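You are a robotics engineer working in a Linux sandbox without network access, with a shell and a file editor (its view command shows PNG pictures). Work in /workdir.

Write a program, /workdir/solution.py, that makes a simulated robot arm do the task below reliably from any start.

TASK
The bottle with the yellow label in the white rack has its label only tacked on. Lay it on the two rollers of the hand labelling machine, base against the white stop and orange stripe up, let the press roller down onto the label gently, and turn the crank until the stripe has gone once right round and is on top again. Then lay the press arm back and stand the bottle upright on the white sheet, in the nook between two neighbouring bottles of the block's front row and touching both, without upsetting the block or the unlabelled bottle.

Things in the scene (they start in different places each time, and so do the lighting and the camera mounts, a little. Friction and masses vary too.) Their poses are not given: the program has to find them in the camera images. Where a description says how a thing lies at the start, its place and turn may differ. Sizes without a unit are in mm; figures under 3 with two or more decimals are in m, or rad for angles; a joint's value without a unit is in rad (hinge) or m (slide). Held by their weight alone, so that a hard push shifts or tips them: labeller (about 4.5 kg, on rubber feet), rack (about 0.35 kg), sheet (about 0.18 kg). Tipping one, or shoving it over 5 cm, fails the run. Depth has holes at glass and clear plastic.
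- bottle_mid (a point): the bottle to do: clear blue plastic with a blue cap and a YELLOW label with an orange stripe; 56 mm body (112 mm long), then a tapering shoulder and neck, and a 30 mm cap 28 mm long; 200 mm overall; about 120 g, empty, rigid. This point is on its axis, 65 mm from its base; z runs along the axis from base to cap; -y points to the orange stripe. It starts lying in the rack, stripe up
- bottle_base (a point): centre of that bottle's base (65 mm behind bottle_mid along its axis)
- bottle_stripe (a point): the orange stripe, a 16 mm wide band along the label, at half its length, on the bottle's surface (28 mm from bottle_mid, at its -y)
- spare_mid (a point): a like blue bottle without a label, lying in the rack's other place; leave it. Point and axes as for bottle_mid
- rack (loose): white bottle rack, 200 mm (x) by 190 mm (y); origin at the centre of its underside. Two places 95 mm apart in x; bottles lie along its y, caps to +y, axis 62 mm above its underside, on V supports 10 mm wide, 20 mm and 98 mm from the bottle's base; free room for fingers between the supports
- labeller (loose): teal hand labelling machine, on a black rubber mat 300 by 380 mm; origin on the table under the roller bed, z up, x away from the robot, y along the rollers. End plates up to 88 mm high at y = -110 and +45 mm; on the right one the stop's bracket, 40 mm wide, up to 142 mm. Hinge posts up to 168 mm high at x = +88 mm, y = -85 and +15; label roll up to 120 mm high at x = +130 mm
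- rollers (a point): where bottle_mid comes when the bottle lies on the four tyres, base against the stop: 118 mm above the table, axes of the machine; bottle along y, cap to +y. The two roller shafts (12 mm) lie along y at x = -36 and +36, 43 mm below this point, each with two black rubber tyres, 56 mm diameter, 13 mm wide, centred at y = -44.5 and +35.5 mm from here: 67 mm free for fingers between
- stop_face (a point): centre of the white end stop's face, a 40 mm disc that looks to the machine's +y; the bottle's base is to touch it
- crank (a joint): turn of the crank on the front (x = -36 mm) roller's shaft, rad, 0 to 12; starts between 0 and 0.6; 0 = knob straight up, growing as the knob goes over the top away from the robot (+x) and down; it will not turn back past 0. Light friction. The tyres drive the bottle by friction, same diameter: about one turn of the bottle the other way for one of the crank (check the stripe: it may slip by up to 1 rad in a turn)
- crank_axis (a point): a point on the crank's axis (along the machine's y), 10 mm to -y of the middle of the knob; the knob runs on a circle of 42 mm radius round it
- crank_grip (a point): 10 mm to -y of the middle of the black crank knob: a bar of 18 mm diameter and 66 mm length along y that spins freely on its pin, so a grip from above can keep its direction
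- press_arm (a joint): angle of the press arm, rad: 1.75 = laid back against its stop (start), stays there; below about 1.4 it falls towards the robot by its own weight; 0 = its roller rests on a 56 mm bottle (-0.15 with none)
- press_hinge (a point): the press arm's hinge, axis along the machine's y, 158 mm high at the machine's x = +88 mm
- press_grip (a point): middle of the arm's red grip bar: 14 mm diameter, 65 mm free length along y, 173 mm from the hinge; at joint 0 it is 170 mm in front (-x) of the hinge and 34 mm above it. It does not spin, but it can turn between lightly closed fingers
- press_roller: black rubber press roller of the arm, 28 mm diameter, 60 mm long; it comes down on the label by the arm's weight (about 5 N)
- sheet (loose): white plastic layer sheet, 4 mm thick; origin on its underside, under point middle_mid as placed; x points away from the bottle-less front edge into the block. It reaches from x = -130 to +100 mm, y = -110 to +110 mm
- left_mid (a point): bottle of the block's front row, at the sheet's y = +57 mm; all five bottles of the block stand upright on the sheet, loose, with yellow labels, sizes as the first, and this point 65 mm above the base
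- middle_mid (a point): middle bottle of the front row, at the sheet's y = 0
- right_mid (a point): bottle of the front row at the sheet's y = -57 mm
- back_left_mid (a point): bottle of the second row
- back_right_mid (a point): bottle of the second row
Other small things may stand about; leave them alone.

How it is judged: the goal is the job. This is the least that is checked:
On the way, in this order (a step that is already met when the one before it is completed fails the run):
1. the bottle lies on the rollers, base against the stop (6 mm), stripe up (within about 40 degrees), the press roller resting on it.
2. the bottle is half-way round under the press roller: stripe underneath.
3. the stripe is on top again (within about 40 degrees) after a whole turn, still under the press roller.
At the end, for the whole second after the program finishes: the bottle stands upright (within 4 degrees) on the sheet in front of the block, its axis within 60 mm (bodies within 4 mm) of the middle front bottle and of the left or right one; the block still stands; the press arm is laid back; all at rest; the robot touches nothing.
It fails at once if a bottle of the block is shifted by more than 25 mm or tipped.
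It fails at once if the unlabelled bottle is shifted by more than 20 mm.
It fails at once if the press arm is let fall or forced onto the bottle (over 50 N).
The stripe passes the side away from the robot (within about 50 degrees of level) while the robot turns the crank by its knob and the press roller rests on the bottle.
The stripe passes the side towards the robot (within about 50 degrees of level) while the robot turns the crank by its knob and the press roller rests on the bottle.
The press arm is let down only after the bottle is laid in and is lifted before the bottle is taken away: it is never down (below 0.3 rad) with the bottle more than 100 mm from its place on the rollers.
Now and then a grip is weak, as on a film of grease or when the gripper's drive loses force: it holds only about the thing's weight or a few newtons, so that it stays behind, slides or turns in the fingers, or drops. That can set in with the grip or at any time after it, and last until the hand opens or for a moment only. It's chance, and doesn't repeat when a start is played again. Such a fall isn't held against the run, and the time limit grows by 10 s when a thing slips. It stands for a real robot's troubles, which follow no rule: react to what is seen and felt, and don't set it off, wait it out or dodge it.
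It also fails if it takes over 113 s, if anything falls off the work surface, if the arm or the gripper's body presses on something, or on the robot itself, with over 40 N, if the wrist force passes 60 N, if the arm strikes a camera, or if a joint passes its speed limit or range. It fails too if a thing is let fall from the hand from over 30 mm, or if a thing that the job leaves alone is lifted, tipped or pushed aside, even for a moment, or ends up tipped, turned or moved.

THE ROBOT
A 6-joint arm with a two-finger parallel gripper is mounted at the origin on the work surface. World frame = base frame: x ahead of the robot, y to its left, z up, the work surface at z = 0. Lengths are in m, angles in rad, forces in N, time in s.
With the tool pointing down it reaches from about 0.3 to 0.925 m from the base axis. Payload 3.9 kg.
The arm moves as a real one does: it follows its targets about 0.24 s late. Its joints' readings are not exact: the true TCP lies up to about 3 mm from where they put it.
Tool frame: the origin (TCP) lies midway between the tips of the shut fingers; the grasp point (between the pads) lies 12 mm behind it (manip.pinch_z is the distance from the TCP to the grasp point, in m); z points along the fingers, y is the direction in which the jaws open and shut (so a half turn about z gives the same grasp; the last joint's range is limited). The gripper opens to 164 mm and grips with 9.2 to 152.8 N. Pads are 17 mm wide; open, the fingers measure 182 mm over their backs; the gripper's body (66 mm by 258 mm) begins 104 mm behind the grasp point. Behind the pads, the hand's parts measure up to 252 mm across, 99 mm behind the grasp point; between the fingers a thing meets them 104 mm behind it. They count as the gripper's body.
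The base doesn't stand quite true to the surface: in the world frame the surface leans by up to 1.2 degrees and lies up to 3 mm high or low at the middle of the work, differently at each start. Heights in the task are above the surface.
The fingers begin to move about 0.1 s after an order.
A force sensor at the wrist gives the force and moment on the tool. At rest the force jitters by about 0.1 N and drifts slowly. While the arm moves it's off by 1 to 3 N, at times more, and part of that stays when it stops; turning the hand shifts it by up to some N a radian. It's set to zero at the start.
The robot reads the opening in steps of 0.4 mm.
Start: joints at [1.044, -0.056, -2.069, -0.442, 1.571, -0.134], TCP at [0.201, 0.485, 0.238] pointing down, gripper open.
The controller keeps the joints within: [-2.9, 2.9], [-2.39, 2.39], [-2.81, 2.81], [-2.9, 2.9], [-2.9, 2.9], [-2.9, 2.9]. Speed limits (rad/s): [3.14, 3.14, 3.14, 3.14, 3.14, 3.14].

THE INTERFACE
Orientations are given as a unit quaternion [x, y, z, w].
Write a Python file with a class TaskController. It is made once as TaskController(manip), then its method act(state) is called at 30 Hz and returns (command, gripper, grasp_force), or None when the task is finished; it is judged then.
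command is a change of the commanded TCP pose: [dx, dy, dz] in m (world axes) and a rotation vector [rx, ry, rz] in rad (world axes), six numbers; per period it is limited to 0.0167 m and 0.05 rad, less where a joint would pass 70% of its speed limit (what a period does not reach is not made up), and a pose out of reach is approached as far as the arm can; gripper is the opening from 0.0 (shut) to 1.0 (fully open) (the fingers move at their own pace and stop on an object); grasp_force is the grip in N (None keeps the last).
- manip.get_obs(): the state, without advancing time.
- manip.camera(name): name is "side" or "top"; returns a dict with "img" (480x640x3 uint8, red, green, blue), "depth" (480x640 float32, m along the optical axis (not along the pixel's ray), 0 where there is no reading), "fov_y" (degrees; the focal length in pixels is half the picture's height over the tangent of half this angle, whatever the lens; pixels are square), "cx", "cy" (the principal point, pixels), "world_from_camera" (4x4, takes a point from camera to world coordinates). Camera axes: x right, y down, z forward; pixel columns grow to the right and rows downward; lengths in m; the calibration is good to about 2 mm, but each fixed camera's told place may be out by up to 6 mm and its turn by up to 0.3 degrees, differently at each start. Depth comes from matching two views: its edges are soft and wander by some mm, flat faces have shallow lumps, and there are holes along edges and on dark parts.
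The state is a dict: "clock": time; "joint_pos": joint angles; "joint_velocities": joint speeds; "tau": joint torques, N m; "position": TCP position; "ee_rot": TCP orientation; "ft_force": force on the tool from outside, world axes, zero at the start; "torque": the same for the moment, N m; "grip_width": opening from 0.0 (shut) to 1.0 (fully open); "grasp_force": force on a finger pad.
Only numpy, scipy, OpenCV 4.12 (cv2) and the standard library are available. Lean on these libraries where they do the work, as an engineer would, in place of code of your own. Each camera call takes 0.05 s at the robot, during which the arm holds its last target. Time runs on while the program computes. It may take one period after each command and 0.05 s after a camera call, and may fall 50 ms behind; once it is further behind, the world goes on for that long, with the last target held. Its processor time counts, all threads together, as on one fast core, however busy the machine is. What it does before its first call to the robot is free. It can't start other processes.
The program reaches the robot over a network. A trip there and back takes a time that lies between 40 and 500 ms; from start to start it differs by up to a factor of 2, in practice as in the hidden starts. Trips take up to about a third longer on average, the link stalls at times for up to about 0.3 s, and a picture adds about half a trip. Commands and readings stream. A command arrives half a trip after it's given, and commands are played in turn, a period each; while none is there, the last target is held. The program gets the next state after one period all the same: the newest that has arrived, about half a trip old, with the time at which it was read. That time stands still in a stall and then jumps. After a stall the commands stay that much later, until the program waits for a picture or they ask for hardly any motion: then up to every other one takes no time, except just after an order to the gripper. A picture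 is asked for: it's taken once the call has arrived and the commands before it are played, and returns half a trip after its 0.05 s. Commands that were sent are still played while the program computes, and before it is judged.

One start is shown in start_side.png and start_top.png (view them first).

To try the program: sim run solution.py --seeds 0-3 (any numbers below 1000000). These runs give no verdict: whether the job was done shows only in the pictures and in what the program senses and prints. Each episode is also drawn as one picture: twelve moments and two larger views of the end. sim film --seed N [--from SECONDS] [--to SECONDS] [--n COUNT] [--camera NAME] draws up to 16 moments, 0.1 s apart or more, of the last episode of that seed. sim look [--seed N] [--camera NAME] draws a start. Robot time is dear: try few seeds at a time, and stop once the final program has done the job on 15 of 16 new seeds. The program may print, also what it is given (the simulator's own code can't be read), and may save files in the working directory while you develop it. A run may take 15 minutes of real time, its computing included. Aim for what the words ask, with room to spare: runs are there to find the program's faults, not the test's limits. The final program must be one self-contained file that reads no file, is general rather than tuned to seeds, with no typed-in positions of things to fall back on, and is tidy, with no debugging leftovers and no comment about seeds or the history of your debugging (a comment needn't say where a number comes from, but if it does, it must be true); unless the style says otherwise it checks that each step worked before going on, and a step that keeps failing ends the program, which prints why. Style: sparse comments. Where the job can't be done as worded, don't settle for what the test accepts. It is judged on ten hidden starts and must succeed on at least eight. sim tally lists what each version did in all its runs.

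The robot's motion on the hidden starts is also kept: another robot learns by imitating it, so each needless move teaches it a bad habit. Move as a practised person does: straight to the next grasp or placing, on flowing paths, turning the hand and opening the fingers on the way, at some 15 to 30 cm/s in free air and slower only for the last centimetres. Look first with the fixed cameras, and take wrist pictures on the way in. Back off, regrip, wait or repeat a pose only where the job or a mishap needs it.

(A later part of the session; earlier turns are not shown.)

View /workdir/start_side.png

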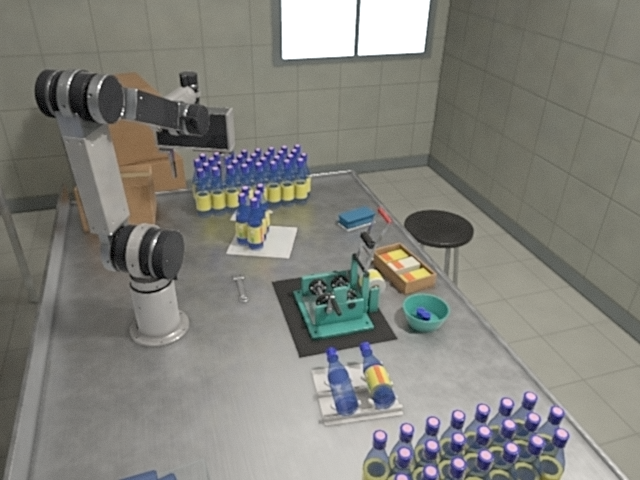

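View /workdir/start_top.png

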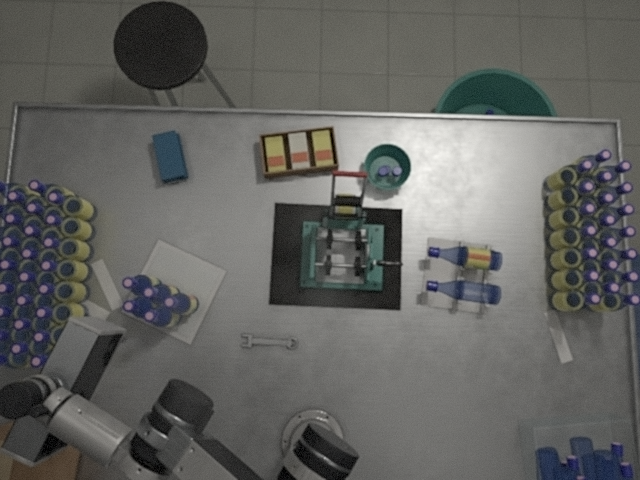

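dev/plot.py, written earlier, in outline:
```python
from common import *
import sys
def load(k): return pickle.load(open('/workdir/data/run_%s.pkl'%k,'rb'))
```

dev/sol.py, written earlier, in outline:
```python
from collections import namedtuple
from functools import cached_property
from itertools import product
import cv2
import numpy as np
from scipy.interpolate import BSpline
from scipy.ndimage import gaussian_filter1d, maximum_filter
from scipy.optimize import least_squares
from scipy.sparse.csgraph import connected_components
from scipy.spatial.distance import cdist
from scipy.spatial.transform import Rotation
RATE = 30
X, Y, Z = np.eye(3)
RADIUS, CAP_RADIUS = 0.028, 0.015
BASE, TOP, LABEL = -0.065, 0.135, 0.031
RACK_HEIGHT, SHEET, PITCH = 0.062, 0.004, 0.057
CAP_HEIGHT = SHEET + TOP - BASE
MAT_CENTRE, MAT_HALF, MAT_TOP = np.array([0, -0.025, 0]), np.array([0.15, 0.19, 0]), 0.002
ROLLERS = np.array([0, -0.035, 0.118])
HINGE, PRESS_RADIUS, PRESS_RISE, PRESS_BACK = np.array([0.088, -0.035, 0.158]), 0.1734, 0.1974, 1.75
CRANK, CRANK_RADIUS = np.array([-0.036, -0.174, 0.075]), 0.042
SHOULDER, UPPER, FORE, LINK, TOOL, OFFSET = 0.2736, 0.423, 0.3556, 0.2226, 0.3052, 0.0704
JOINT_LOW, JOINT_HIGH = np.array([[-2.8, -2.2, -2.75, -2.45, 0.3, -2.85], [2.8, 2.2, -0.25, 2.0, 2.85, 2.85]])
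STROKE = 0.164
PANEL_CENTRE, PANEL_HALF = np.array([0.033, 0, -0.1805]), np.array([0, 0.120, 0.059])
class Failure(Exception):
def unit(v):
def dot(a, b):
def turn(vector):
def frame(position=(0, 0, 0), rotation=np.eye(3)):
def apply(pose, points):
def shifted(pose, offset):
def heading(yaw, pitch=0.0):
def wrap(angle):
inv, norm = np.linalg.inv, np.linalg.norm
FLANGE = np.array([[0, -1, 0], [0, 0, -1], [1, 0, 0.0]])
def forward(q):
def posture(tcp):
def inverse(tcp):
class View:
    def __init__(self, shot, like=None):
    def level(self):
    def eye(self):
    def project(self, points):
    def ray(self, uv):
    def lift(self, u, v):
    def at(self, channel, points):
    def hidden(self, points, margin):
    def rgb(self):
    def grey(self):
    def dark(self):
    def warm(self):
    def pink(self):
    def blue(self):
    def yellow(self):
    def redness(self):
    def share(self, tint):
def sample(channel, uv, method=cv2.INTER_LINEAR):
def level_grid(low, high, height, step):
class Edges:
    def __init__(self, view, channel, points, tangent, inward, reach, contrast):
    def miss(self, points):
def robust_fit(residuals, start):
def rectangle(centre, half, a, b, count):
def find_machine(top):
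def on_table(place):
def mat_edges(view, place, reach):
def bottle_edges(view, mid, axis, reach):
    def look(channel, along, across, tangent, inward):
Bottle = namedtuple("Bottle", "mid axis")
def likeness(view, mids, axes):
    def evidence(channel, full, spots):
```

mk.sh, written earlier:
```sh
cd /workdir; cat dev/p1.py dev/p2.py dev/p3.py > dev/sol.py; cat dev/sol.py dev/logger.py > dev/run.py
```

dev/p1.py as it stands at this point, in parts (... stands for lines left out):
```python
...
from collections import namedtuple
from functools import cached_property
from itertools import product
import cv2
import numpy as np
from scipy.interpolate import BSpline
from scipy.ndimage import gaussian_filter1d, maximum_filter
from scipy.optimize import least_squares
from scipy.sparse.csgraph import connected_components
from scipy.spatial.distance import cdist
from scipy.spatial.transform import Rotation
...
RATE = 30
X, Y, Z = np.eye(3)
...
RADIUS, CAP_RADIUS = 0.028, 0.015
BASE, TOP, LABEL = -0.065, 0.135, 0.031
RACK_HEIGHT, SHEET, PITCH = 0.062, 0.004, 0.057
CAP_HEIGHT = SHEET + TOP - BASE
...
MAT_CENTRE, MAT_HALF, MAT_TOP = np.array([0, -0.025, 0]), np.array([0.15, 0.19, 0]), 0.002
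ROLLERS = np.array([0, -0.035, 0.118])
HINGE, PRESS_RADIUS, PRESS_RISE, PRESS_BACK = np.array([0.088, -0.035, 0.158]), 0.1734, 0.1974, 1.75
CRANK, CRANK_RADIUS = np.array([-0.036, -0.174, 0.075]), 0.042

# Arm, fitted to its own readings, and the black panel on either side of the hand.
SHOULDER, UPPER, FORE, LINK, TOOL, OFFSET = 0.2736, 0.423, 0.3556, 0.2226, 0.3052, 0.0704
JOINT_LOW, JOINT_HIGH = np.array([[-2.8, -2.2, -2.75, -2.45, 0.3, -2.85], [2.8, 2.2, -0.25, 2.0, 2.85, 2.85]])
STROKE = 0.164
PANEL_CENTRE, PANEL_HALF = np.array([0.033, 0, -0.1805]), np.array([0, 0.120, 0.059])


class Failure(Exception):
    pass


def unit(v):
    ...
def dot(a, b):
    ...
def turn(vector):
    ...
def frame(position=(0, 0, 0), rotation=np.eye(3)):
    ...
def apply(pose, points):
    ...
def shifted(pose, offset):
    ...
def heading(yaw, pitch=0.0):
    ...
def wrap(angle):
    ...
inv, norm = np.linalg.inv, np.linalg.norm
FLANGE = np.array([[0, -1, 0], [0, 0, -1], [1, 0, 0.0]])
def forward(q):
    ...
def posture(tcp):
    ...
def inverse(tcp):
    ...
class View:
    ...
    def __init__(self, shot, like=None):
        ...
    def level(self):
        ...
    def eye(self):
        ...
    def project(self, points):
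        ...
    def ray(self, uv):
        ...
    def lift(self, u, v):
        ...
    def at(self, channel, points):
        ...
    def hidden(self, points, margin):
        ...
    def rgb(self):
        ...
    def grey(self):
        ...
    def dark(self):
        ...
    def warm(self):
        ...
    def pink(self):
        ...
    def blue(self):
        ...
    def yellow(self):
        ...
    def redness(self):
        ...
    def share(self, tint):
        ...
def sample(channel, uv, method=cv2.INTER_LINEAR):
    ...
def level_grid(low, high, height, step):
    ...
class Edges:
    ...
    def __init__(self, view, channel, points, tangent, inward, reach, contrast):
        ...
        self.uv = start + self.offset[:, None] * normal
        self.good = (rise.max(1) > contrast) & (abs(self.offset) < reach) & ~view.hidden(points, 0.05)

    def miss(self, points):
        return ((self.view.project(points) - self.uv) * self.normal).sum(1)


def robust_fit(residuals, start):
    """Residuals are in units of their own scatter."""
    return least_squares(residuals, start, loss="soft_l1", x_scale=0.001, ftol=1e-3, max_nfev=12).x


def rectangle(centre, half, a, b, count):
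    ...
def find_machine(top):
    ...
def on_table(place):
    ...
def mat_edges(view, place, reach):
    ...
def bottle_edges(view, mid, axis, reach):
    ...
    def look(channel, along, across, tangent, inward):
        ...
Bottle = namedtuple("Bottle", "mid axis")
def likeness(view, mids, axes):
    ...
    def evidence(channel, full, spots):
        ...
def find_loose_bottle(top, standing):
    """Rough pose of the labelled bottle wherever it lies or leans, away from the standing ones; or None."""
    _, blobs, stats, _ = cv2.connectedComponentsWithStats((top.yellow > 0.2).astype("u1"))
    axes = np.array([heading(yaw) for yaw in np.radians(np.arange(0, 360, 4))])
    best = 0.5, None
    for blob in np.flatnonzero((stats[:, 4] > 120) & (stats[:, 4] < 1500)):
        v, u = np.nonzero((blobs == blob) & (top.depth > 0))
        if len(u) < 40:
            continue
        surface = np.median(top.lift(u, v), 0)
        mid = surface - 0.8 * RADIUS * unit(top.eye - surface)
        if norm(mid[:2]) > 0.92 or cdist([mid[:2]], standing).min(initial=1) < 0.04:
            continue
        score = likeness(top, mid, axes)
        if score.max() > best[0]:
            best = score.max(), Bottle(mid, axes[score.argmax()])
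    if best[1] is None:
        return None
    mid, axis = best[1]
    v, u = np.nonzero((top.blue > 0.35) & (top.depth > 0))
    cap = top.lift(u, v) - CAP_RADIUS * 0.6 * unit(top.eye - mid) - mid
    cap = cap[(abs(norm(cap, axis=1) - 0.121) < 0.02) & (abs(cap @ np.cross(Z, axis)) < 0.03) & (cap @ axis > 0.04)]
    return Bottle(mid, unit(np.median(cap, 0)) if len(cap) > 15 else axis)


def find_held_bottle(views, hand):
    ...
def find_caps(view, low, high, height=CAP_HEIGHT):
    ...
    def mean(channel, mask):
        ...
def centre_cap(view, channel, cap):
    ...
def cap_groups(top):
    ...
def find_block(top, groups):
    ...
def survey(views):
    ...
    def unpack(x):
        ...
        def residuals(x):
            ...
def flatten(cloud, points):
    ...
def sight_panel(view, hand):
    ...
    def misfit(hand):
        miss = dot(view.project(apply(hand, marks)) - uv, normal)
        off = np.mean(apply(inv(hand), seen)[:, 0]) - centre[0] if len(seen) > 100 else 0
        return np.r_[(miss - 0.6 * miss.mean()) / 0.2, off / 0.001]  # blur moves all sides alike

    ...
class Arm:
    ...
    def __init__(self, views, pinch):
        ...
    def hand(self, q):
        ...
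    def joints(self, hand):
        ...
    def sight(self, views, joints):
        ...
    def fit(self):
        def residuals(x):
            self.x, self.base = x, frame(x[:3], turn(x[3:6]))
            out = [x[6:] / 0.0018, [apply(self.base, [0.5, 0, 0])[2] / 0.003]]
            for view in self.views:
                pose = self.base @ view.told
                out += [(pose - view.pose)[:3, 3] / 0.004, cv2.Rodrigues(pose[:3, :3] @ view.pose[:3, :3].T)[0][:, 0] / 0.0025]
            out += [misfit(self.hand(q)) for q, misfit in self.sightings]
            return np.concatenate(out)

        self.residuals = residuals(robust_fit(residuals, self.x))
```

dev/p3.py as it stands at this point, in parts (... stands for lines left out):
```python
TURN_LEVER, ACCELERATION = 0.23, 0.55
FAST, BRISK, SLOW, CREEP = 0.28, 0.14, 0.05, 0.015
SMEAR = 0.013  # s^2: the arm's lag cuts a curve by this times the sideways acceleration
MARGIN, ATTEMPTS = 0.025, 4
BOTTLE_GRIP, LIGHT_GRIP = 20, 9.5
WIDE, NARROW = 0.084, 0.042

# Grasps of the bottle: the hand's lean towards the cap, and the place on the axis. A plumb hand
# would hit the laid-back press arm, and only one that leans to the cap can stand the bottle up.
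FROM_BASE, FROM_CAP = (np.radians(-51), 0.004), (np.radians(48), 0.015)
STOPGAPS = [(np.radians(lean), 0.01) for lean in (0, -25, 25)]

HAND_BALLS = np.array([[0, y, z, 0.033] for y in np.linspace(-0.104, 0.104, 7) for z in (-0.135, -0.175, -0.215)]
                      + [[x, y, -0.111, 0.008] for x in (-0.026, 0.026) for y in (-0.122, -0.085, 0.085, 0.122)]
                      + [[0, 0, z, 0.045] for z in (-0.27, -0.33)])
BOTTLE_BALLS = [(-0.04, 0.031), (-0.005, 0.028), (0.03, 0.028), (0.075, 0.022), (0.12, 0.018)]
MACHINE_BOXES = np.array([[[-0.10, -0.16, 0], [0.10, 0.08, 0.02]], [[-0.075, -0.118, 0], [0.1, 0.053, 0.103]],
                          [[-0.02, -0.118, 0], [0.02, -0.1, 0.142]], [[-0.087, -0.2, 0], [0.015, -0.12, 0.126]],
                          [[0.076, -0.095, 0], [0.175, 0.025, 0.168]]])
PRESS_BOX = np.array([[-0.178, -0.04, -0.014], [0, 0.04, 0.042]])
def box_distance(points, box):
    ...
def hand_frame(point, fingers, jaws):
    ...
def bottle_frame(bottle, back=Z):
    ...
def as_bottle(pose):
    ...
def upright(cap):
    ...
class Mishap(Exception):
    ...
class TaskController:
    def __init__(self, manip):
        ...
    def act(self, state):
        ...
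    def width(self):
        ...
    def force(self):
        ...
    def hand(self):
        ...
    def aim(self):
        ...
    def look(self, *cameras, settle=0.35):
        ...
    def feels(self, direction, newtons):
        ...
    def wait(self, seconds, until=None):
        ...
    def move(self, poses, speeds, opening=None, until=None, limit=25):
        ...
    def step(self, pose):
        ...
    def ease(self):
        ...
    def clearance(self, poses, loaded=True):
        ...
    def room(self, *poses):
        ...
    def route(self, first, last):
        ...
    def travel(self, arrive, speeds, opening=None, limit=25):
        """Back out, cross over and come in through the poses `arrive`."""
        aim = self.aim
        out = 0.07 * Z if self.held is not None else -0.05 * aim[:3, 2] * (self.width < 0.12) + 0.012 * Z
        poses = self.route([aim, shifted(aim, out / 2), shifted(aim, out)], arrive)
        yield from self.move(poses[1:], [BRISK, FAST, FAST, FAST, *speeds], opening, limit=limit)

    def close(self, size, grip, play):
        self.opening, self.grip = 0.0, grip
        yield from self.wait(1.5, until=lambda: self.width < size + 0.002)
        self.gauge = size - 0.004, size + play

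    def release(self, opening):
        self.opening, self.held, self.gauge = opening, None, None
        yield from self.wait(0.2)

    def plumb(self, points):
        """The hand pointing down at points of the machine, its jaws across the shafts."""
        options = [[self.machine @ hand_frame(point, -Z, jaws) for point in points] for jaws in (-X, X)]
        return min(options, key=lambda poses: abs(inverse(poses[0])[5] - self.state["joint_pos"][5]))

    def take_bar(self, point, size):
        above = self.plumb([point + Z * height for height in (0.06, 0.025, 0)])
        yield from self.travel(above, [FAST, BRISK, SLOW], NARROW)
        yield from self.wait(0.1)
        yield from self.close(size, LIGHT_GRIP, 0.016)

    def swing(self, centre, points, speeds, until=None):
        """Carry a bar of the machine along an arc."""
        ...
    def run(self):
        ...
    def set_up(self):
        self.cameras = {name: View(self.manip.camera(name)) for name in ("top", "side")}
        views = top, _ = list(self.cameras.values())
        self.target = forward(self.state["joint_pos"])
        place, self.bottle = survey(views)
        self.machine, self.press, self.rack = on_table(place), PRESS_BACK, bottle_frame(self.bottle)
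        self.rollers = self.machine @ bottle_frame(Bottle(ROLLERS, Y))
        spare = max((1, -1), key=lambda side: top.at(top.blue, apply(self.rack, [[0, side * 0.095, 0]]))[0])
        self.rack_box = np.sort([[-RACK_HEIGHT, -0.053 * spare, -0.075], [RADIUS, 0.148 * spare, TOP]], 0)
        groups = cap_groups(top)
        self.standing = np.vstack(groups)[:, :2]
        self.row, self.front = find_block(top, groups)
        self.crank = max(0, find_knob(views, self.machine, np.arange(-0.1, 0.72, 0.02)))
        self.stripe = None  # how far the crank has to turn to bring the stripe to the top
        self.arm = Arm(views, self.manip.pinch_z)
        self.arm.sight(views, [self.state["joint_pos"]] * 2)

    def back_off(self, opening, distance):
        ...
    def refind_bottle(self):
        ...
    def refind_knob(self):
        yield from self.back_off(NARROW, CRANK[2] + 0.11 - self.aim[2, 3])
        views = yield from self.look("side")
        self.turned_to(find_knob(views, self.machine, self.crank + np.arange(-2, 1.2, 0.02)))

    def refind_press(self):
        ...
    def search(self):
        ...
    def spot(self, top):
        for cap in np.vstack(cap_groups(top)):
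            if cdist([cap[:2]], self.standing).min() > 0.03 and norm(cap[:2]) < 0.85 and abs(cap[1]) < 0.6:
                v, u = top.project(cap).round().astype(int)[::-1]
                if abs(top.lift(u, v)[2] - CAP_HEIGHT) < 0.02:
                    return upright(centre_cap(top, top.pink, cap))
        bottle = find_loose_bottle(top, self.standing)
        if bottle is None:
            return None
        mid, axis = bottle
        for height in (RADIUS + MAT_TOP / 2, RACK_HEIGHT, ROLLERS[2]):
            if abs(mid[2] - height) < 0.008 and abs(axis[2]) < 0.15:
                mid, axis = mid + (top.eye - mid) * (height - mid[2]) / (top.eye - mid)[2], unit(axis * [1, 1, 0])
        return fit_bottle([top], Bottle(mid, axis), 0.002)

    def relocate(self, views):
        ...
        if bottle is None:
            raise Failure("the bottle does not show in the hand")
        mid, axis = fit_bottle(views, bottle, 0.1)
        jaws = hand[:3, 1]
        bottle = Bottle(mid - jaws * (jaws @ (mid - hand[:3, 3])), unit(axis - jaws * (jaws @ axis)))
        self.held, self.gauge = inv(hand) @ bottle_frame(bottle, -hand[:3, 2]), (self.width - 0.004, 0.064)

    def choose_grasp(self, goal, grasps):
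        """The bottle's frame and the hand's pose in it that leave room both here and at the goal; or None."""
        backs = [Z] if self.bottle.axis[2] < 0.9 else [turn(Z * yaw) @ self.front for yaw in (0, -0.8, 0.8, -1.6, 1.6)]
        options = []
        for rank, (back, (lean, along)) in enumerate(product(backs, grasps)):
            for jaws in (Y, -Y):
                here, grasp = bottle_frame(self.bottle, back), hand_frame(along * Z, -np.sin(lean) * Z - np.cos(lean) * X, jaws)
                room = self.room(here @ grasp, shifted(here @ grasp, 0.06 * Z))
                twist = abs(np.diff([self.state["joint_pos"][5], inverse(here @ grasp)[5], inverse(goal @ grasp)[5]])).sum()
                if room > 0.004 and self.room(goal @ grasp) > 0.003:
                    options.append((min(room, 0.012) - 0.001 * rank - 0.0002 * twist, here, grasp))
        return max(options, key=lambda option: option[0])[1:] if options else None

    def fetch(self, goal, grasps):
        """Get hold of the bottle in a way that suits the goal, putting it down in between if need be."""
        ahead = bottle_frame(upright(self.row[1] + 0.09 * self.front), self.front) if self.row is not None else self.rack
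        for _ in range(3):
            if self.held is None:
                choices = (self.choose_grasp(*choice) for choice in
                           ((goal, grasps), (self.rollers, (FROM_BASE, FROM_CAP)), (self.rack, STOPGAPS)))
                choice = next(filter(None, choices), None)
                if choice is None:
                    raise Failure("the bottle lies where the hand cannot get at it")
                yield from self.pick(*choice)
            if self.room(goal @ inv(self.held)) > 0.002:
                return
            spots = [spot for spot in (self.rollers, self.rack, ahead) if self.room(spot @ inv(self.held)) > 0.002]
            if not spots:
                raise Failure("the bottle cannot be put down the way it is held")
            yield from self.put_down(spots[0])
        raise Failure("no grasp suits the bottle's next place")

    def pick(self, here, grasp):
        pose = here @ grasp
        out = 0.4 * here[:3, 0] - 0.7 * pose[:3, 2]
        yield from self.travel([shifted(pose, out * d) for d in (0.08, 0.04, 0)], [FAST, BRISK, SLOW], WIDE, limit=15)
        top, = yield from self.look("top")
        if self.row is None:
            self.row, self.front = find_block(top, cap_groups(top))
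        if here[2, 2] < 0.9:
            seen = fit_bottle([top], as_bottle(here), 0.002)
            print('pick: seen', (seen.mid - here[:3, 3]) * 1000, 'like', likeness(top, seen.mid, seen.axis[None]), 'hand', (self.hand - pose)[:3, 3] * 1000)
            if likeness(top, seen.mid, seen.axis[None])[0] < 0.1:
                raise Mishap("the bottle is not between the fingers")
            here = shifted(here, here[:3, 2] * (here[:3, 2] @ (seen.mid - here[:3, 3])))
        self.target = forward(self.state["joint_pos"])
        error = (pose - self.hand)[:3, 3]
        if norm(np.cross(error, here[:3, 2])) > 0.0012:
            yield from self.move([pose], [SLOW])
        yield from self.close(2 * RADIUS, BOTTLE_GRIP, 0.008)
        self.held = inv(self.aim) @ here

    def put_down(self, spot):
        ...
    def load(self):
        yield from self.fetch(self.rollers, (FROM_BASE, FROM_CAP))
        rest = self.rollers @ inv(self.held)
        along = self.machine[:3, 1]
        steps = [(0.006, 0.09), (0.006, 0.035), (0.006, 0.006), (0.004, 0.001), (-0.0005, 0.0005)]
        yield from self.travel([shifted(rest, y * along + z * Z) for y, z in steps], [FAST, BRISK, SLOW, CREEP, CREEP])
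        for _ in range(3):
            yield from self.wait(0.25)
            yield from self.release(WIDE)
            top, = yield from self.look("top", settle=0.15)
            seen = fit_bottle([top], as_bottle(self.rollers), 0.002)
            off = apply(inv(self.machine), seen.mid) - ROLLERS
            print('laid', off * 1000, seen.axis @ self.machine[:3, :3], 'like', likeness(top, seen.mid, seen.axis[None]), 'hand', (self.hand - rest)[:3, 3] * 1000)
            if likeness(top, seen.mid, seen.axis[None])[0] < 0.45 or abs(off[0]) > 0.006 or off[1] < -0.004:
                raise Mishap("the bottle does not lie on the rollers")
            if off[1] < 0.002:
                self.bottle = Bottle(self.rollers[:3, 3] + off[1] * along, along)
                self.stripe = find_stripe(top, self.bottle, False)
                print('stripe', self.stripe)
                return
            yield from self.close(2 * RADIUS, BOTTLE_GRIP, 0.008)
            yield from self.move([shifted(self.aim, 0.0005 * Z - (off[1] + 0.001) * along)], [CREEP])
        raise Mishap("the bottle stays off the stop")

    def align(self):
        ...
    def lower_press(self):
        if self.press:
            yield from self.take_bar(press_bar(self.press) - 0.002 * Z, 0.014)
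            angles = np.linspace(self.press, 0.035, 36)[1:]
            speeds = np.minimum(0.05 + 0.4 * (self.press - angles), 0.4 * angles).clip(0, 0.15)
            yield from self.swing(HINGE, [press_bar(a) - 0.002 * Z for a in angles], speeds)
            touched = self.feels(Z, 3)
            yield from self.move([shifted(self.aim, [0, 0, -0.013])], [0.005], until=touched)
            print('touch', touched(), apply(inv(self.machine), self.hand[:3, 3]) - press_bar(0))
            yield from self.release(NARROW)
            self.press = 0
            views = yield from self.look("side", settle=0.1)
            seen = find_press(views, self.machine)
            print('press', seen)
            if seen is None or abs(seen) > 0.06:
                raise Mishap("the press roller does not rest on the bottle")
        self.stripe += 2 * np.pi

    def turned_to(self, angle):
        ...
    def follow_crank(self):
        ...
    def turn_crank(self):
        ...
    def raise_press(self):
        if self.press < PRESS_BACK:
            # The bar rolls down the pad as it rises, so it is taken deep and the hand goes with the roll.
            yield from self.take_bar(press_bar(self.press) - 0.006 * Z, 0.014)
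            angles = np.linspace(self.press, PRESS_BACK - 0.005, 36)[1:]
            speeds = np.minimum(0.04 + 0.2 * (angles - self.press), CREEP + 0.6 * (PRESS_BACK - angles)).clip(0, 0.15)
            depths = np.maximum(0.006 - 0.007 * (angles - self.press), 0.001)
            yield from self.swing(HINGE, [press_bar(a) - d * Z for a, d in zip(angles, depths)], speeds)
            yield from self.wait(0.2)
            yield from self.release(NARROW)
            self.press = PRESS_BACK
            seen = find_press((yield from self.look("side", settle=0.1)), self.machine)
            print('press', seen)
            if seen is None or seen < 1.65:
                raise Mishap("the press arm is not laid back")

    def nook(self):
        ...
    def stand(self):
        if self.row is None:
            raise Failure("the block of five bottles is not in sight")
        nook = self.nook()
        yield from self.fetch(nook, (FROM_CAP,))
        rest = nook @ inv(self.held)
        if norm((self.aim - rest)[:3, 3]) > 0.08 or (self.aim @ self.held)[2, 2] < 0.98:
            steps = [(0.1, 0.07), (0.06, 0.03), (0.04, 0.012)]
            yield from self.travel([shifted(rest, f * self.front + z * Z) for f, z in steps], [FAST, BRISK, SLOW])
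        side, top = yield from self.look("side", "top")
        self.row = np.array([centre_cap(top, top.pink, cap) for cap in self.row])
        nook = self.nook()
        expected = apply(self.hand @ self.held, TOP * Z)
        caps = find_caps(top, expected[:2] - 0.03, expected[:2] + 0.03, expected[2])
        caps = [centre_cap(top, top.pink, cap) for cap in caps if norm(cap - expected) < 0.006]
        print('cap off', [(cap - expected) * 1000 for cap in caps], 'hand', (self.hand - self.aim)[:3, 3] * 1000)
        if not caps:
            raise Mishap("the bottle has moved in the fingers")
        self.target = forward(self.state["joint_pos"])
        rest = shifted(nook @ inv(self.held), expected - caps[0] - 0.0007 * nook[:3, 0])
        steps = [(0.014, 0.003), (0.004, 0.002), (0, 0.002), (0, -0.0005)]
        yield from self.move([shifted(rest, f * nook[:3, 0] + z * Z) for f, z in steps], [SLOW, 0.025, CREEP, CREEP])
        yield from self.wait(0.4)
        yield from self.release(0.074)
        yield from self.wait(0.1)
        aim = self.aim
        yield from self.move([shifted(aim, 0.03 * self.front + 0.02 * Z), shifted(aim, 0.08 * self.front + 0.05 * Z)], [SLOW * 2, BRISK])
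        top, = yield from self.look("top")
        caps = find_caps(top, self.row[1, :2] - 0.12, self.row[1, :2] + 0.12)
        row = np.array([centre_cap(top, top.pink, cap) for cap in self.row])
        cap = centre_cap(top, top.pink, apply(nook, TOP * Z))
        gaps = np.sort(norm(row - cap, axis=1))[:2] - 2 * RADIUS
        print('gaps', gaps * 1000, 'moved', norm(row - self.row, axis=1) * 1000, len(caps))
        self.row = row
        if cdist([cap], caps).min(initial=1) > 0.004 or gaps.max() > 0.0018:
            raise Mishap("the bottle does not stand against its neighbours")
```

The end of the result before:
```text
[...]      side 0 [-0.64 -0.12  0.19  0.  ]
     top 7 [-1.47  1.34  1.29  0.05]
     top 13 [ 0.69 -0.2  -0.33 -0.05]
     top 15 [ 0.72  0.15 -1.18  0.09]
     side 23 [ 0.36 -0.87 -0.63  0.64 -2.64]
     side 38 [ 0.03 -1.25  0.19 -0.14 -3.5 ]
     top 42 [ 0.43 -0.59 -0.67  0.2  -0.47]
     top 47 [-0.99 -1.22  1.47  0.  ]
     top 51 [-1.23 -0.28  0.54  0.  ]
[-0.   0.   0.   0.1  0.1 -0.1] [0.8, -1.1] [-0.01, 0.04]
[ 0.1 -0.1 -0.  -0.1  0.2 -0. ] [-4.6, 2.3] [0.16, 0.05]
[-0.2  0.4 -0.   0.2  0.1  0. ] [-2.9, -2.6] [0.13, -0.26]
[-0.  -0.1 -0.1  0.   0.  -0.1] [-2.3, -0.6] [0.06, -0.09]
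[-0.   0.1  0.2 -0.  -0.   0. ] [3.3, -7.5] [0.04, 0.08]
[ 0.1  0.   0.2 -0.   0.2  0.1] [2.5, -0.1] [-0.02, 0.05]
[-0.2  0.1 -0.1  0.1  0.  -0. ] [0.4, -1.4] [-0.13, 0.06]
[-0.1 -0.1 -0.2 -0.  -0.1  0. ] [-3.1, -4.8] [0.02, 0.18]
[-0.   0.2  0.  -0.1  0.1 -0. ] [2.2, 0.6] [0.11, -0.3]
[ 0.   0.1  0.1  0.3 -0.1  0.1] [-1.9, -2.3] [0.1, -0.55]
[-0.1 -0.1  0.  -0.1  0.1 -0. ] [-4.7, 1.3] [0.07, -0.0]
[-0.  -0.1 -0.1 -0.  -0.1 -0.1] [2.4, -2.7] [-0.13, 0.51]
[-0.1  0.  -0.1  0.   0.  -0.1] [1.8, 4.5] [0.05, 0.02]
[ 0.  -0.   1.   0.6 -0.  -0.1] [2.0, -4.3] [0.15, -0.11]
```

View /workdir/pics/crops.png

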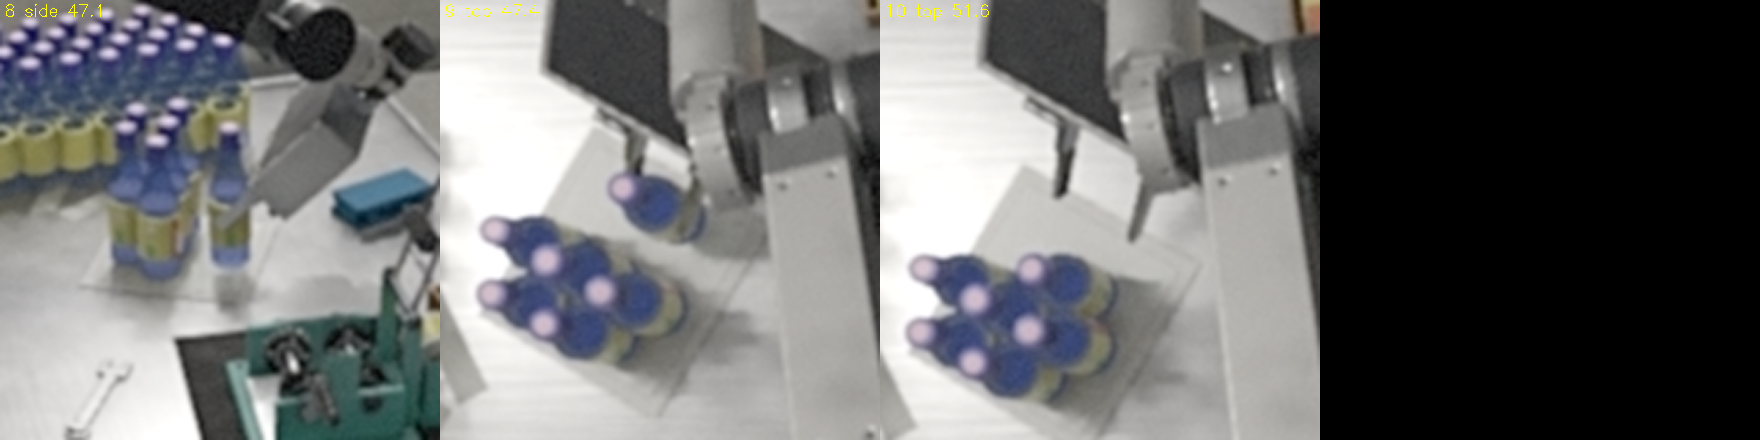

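```bash
cd /workdir; cat > dev/cal2.py <<'E'
from plot import *
from sol import *
import sol
np.set_printoptions(precision=2,legacy='1.25')
runs=[[(n,c,st) for n,i,c,st in load(k)['pics']] for k in sys.argv[1:]]
log,pics=pickle.load(open('data/explore.pkl','rb'));runs.append([(n,p[n],p['st']) for p in pics for n in('top','side')])
prep=[]
for P in runs:
    C={'top':View(P[0][1]),'side':View(P[1][1])};survey(list(C.values()));A=Arm(list(C.values()),.0115);faces=[]
    for n,c,st in P:
        m=len(A.sightings);v=View(c,C[n]);A.sight([v],[st['joint_pos']])
        if len(A.sightings)>m: faces.append(np.sign(apply(inv(A.hand(st['joint_pos'])),v.eye)[0]))
    prep.append((A,list(A.sightings),faces))
def cost(p,show=False):
    tot=0
    for A,S,faces in prep:
        A.sightings=[(q,(lambda h,f=f,s=s:f(h@frame([s*p[0]+p[3],p[1],p[2]])))) for (q,f),s in zip(S,faces)]
        for i in range(3): A.fit()
        tot+=(2*(np.sqrt(1+A.residuals**2)-1)).sum()
        if show: print(A.x[6:]*1e3,A.residuals[6:19],faces)
    return tot
from scipy.optimize import minimize
print(cost(np.zeros(4),True))
r=minimize(lambda p:cost(p*1e-3),np.zeros(4),method='Nelder-Mead',options=dict(initial_simplex=np.vstack([np.zeros(4),np.eye(4)*-1.5]),xatol=.1,fatol=.2,maxfev=90));print(r.x,r.fun);cost(r.x*1e-3,True)
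E
OPENBLAS_NUM_THREADS=1 python3 dev/cal2.py 1396532 1396493 1424571
```

```text
[-1.05 -0.27 -1.34  0.61  0.36  0.29] [ 0.64 -0.69  1.19  0.19  0.68  0.58  0.16 -0.96 -0.69  1.1  -0.97  0.34 -0.51] [-1.0, -1.0, -1.0, 1.0, 1.0, 1.0, -1.0, -1.0]
[-2.17 -3.18 -2.66  0.15  0.4  -0.63] [ 0.12  0.41  0.71  0.99 -0.01 -0.2  -0.34 -0.45  0.89  0.34  0.04 -2.82 -0.62] [-1.0, -1.0, -1.0, 1.0, 1.0, 1.0, -1.0]
[-1.4  -5.1  -2.5  -0.67  3.22  1.26] [ 0.82 -0.54  1.03  0.89 -2.33 -0.41 -0.31 -0.19  1.37 -0.93 -1.12 -1.14 -0.64] [-1.0, -1.0, -1.0, -1.0, 1.0, 1.0, 1.0, -1.0, -1.0]
[ -1.11  -1.6  -10.79   0.22   0.95  -0.28] [ 0.44  0.62  0.84  2.61 -0.34  0.26 -2.18 -0.31 -1.67  0.43  0.96  0.49  0.3 ] [-1.0, 1.0, 1.0, 1.0, 1.0, 1.0, -1.0]
169.29200505419914
[-0.71  0.29  0.03 -0.57] 148.9097090276827
[-0.82 -0.43 -1.73  0.94  0.58  0.14] [ 0.62 -0.66  0.71  0.16  1.17  0.44  0.24 -0.84 -1.08  0.64 -0.48  0.2  -0.43] [-1.0, -1.0, -1.0, 1.0, 1.0, 1.0, -1.0, -1.0]
[-1.66 -2.14 -2.52  0.26  0.17 -0.72] [ 0.25  0.39  0.29  1.08  0.27 -0.26 -0.25 -0.38  0.51  0.19  0.32 -2.88 -0.52] [-1.0, -1.0, -1.0, 1.0, 1.0, 1.0, -1.0]
[-0.64 -4.57 -3.1  -0.01  2.4   0.66] [ 1.07 -0.53  0.4   1.05 -1.78 -0.59 -0.12  0.02  0.83 -1.24 -0.57 -1.32 -0.46] [-1.0, -1.0, -1.0, -1.0, 1.0, 1.0, 1.0, -1.0, -1.0]
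[ -0.63  -1.85 -10.76  -0.67   0.05  -0.25] [ 0.55  0.5   0.38  2.66 -0.1   0.01 -1.92 -0.16 -2.13  0.24  1.2   0.24  0.57] [-1.0, 1.0, 1.0, 1.0, 1.0, 1.0, -1.0]
```

```bash
cd /workdir; python3 - <<'E'
s=open('dev/p1.py').read()
s=s.replace("np.array([0.033, 0, -0.1805])","np.array([0.0324, 0, -0.1805])").replace("-2.75, -2.45, 0.3","-2.75, -2.75, 0.3").replace("-0.25, 2.0, 2.85","-0.25, 1.7, 2.85")
s=s.replace("off / 0.001]","off / 0.0015]").replace('loss="soft_l1"','loss=loss, f_scale=1.5').replace("def robust_fit(residuals, start):","def robust_fit(residuals, start, loss=\"soft_l1\"):").replace("robust_fit(residuals, self.x))","robust_fit(residuals, robust_fit(residuals, self.x), \"cauchy\"))")
s=s.replace("mid = surface - 0.8 * RADIUS * unit(top.eye - surface)","mid = surface - 0.8 * RADIUS * unit(unit(top.eye - surface) + Z)")
open('dev/p1.py','w').write(s)
s=open('dev/p3.py').read()
s=s.replace("BOTTLE_GRIP, LIGHT_GRIP = 20, 9.5","BOTTLE_GRIP, LIGHT_GRIP = 16, 9.5")
s=s.replace("FROM_BASE, FROM_CAP = (np.radians(-51), 0.004), (np.radians(48), 0.015)\nSTOPGAPS = [(np.radians(lean), 0.01) for lean in (0, -25, 25)]",
"FROM_BASE, FROM_CAP = [(-0.89, 0.004), (-0.8, -0.002)], [(0.84, 0.015), (0.72, 0.015)]\nSTOPGAPS = [(lean, 0.01) for lean in (0, -0.4, 0.4)]")
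s=s.replace("(FROM_BASE, FROM_CAP)","FROM_BASE + FROM_CAP").replace("(FROM_CAP,)","FROM_CAP")
# close
a=s.index("    def close(");b=s.index("    def release")
s=s[:a]+'''    def close(self, size, grip, play):
        """Grip a thing of the given size; once more if the pads do not feel the force asked for."""
        for again in (False, True):
            if again:
                yield from self.release(size + 0.012)
                yield from self.wait(1, until=lambda: self.width > size + 0.008)
            self.opening, self.grip = 0.0, grip
            yield from self.wait(1.5, until=lambda: self.width < size + 0.002)
            yield from self.wait(0.1)
            if self.state["grasp_force"] > 0.6 * grip or self.width < size - 0.004:
                break
        self.gauge = size - 0.004, size + play

'''+s[b:]
s=s.replace('''    def take_bar(self, point, size):
''','''    def take_bar(self, point, size):
        """Grip a bar of the machine; returns how hard it pushes the hand along the machine's x."""
''').replace('''        yield from self.wait(0.1)
        yield from self.close(size, LIGHT_GRIP, 0.016)
''','''        free = self.force
        yield from self.wait(0.1)
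        yield from self.close(size, LIGHT_GRIP, 0.016)
        return (self.force - free) @ self.machine[:3, 0]
''')
s=s.replace('''        free = self.force
        yield from self.wait(0.1)
''','''        yield from self.wait(0.1)
        free = self.force
''')
s=s.replace('''            # The bar rolls down the pad as it rises, so it is taken deep and the hand goes with the roll.
            yield from self.take_bar(press_bar(self.press) - 0.006 * Z, 0.014)
''','''            # Pushed lightly towards its hinge, the rising bar rolls down the pad: the hand goes with that.
            push = yield from self.take_bar(press_bar(self.press) - 0.006 * Z, 0.014)
            print('push', push)
            inward = np.clip((push + 4) / 13000, -0.0012, 0.002) * X
''').replace("[press_bar(a) - d * Z for a, d in zip(angles, depths)]","[press_bar(a) - d * Z + inward for a, d in zip(angles, depths)]")
s=s.replace("""            touched = self.feels(Z, 3)
            yield from self.move([shifted(self.aim, [0, 0, -0.013])], [0.005], until=touched)
""","""            touched = self.feels(Z, 2.5)
            yield from self.move(self.plumb([press_bar(-0.04) - 0.002 * Z]), [TOUCH], until=touched)
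""").replace("FAST, BRISK, SLOW, CREEP = 0.28, 0.14, 0.05, 0.015","FAST, BRISK, SLOW, CREEP, TOUCH = 0.28, 0.14, 0.05, 0.015, 0.005")
s=s.replace("steps = [(0.006, 0.09), (0.006, 0.035), (0.006, 0.006), (0.004, 0.001), (-0.0005, 0.0005)]","steps = [(0.007, 0.09), (0.007, 0.035), (0.006, 0.006), (-0.0015, 0.003), (-0.0015, 0.001)]")
s=s.replace("shifted(self.aim, 0.0005 * Z - (off[1] + 0.001) * along)], [CREEP])","shifted(self.aim, 0.002 * Z), shifted(self.aim, 0.002 * Z - (off[1] + 0.0015) * along)], [CREEP] * 2)")
s=s.replace("if off[1] < 0.002:","if off[1] < 0.0025:")
s=s.replace("""        steps = [(0.014, 0.003), (0.004, 0.002), (0, 0.002), (0, -0.0005)]
        yield from self.move([shifted(rest, f * nook[:3, 0] + z * Z) for f, z in steps], [SLOW, 0.025, CREEP, CREEP])
        yield from self.wait(0.4)
""","""        steps = [(0.016, 0.005), (0.004, 0.004), (0, 0.003)]
        yield from self.move([shifted(rest, f * nook[:3, 0] + z * Z) for f, z in steps], [SLOW, 2 * CREEP, CREEP])
        touched = self.feels(Z, 1.8)
        yield from self.move([shifted(rest, -0.003 * Z)], [0.8 * TOUCH], until=touched)
        print('touch', touched(), (self.hand - rest)[:3, 3] * 1000)
""")
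s=s.replace('''        yield from self.back_off(NARROW, CRANK[2] + 0.11 - self.aim[2, 3])
        views = yield from self.look("side")
''','''        yield from self.back_off(NARROW, 0.24 - self.aim[2, 3])
        yield from self.move([shifted(self.aim, [-0.03, 0.08, 0])], [BRISK])
        views = yield from self.look("side", "top")
''')
s=s.replace('''            if cdist([cap[:2]], self.standing).min() > 0.03 and norm(cap[:2]) < 0.85 and abs(cap[1]) < 0.6:
                v, u = top.project(cap).round().astype(int)[::-1]
                if abs(top.lift(u, v)[2] - CAP_HEIGHT) < 0.02:
                    return upright(centre_cap(top, top.pink, cap))
''','''            gaps = norm(self.standing - cap[:2], axis=1)
            if gaps.min() > 0.03 and (gaps < 0.25).sum() <= 5 or 0.03 < gaps.min() and norm(cap - self.row[1]) < 0.16:
                if abs(top.lift(*top.project(cap).round().astype(int))[2] - CAP_HEIGHT) < 0.02:
                    return upright(centre_cap(top, top.pink, cap))
''').replace("if gaps.min() > 0.03 and (gaps < 0.25).sum() <= 5 or 0.03 < gaps.min() and norm(cap - self.row[1]) < 0.16:","if gaps.min() > 0.03 and (gaps.min() > 0.2 or norm(cap - self.row[1]) < 0.25):")
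# block must be known at the start
s=s.replace("""        if self.row is None:
            self.row, self.front = find_block(top, cap_groups(top))
""","").replace('''        if self.row is None:
            raise Failure("the block of five bottles is not in sight")
''','').replace('''        self.row, self.front = find_block(top, groups)
''','''        self.row, self.front = find_block(top, groups)
        if self.row is None:
            raise Failure("the block of five bottles is not in sight")
''')
a=s.index("    def choose_grasp");b=s.index("    def pick(")
s=s[:a]+'''    def choose_grasp(self, bottle, goal, grasps):
        """The bottle's frame and the hand's pose in it that leave room both there and at the goal; or None."""
        backs = [Z] if bottle.axis[2] < 0.9 else [turn(Z * yaw) @ self.front for yaw in (0, -0.8, 0.8, -1.6, 1.6)]
        options = []
        for rank, (back, (lean, along)) in enumerate(product(backs, grasps)):
            here = bottle_frame(bottle, back)
            for jaws in (Y, -Y):
                grasp = hand_frame(along * Z, -np.sin(lean) * Z - np.cos(lean) * X, jaws)
                start, end = here @ grasp, (here if goal is None else goal) @ grasp
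                room = self.room(start, shifted(start, 0.06 * Z))
                twist = abs(np.diff([self.state["joint_pos"][5], inverse(start)[5], inverse(end)[5]])).sum()
                if room > 0.005 and self.room(end) > 0.003:
                    options.append((min(room, 0.012) - 0.0005 * rank - 0.0003 * twist, here, grasp))
        return max(options, key=lambda option: option[0])[1:] if options else None

    def rests(self):
        """Places to put the bottle down for a new grasp, best first."""
        yield self.rollers
        top, hand = self.cameras["top"], self.aim[:3, 3]
        spots = [bottle_frame(Bottle(reach * heading(azimuth) + RADIUS * Z, heading(azimuth + np.pi / 2 + yaw)))
                 for reach, azimuth, yaw in product((0.34, 0.42, 0.5, 0.6, 0.7), np.arange(-1.3, 1.3, 0.13), (0, -0.6, 0.6, np.pi))]
        bed = np.mgrid[-RADIUS:0, -0.06:0.061:0.015, -0.09:0.16:0.015].reshape(3, -1).T
        for spot in sorted(spots, key=lambda spot: norm(spot[:3, 3] - hand)):
            pixels = top.project(apply(spot, bed)).round().astype(int).clip(0, [639, 479])
            if np.percentile(top.lift(*pixels.T)[:, 2], 97) < 0.012 and self.room(spot @ inv(self.held)) > 0.01 \\
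                    and self.choose_grasp(as_bottle(spot), self.rollers, FROM_BASE + FROM_CAP):
                yield spot
        yield bottle_frame(upright(self.row[1] + 0.09 * self.front), self.front)

    def fetch(self, goal, grasps):
        """Get hold of the bottle in a way that suits the goal, putting it down in between if need be."""
        for _ in range(3):
            if self.held is None:
                choices = (self.choose_grasp(self.bottle, *choice) for choice in
                           ((goal, grasps), (self.rollers, FROM_BASE + FROM_CAP), (None, STOPGAPS + FROM_BASE + FROM_CAP)))
                choice = next(filter(None, choices), None)
                if choice is None:
                    raise Failure("the bottle lies where the hand cannot get at it")
                yield from self.pick(*choice)
            if self.room(goal @ inv(self.held)) > 0.002:
                return
            spot = next((spot for spot in self.rests() if self.room(spot @ inv(self.held)) > 0.002), None)
            if spot is None:
                raise Failure("the bottle cannot be put down the way it is held")
            yield from self.put_down(spot)
        raise Failure("no grasp suits the bottle's next place")

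'''+s[b:]
open('dev/p3.py','w').write(s)
E
sh dev/mk.sh; cat > dev/t13.py <<'E'
from plot import *
from sol import *
import sol,time,collections
np.set_printoptions(precision=2,legacy='1.25')
class M:
    pinch_z=.0115
    def camera(s,n): return s.d[n+'0']
rng=np.random.default_rng(0);cnt=collections.Counter();far=[]
for d in caps():
    m=M();m.d=d;c=TaskController(m);c.state=dict(d['st']);c.set_up();rack0=c.rack
    print('nook',[round(c.room(c.nook()@hand_frame(al*Z,-np.sin(l)*Z-np.cos(l)*X,j)),3) for l,al in FROM_CAP for j in(Y,-Y)],'rollers',[round(c.room(c.rollers@hand_frame(al*Z,-np.sin(l)*Z-np.cos(l)*X,Y)),4) for l,al in FROM_BASE+FROM_CAP])
    for i in range(40):
        b=Bottle(np.r_[rng.uniform(.36,.62),rng.uniform(-.47,-.27),.062],heading(np.radians(rng.uniform(55,120))))
        if apply(inv(c.machine),b.mid)[1]>-.34: continue
        c.rack=bottle_frame(b);ch=c.choose_grasp(b,c.rollers,FROM_BASE+FROM_CAP)
        key=None if ch is None else round(float(np.arcsin(-ch[1][2,2])),2);cnt[key]+=1
        if ch is None: print('none',b.mid,np.degrees(np.arctan2(b.axis[1],b.axis[0])))
    c.rack=rack0
    for i in range(40):
        b=Bottle(np.r_[rng.uniform(.3,.7),rng.uniform(-.45,.45),.028],heading(rng.uniform(0,6.28)))
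        p=apply(inv(c.machine),b.mid+np.outer([-.06,0,.06,.13],b.axis))
        if (box_distance(p,MACHINE_BOXES[0])<.03).any() or cdist((b.mid+np.outer([-.06,0,.06,.13],b.axis))[:,:2],c.standing).min()<.056 or box_distance(apply(inv(c.rack),b.mid),c.rack_box)<.04: continue
        r=[c.choose_grasp(b,*ch) is not None for ch in((c.nook(),FROM_CAP),(c.rollers,FROM_BASE+FROM_CAP),(None,STOPGAPS+FROM_BASE+FROM_CAP))]
        cnt[tuple(r)]+=1
        if not any(r): far.append((apply(inv(c.machine),b.mid)[:2],norm(b.mid-c.row[1]*[1,1,0]).round(2)))
print(cnt);print(far)
E
OPENBLAS_NUM_THREADS=1 python3 dev/t13.py
```

```text
nook [0.046, 0.074, 0.033, 0.077] rollers [0.0179, 0.0155, 0.0323, 0.0206]
nook [0.074, 0.074, 0.062, 0.083] rollers [0.0179, 0.0155, 0.0323, 0.0206]
nook [0.039, 0.075, 0.027, 0.064] rollers [0.0179, 0.0155, 0.0323, 0.0206]
nook [0.071, 0.074, 0.055, 0.082] rollers [0.0179, 0.0155, 0.0323, 0.0206]
nook [0.075, 0.075, 0.083, 0.083] rollers [0.0179, 0.0155, 0.0323, 0.0206]
nook [0.041, 0.071, 0.028, 0.065] rollers [0.0179, 0.0155, 0.0323, 0.0206]
nook [0.073, 0.074, 0.056, 0.083] rollers [0.0179, 0.0155, 0.0323, 0.0206]
nook [0.048, 0.074, 0.035, 0.061] rollers [0.0179, 0.0155, 0.0323, 0.0206]
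nook [0.072, 0.072, 0.049, 0.049] rollers [0.0179, 0.0155, 0.0323, 0.0206]
none [ 0.61 -0.44  0.06] 110.88900450575491
nook [0.074, 0.074, 0.059, 0.061] rollers [0.0179, 0.0155, 0.0323, 0.0206]
nook [0.033, 0.074, 0.021, 0.072] rollers [0.0179, 0.0155, 0.0323, 0.0206]
none [ 0.6  -0.42  0.06] 116.56630553372885
none [ 0.59 -0.46  0.06] 111.87345582431894
nook [0.074, 0.074, 0.06, 0.082] rollers [0.0179, 0.0155, 0.0323, 0.0206]
none [ 0.62 -0.42  0.06] 106.2840092272755
nook [0.042, 0.074, 0.029, 0.082] rollers [0.0179, 0.0155, 0.0323, 0.0206]
nook [0.058, 0.058, 0.036, 0.036] rollers [0.0179, 0.0155, 0.0323, 0.0206]
none [ 0.6  -0.43  0.06] 112.54092517888414
Counter({-0.89: 401, (False, False, True): 85, (True, True, True): 80, -0.8: 59, (False, True, True): 30, (False, False, False): 25, 0.84: 25, 0.72: 11, None: 5})
[(array([0.06, 0.22]), 0.17), (array([-0.18, -0.19]), 0.59), (array([-0.17, -0.08]), 0.48), (array([ 0.18, -0.08]), 0.57), (array([-0.21, -0.08]), 0.47), (array([-0.17,  0.37]), 0.15), (array([-0.14,  0.26]), 0.12), (array([-0.21, -0.11]), 0.49), (array([-0.17, -0.07]), 0.45), (array([0.1 , 0.36]), 0.12), (array([-0.04,  0.34]), 0.13), (array([-0.17, -0.2 ]), 0.55), (array([-0.19,  0.27]), 0.14), (array([ 0.16, -0.15]), 0.54), (array([ 0.18, -0.18]), 0.61), (array([-0.17, -0.17]), 0.58), (array([ 0.19, -0.13]), 0.57), (array([ 0.08, -0.22]), 0.62), (array([-0.01,  0.21]), 0.17), (array([-0.2 , -0.12]), 0.48), (array([-0.19, -0.08]), 0.44), (array([-0.18, -0.15]), 0.5), (array([0.03, 0.21]), 0.14), (array([-0.21, -0.01]), 0.38), (array([-0.18, -0.14]), 0.5)]
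```

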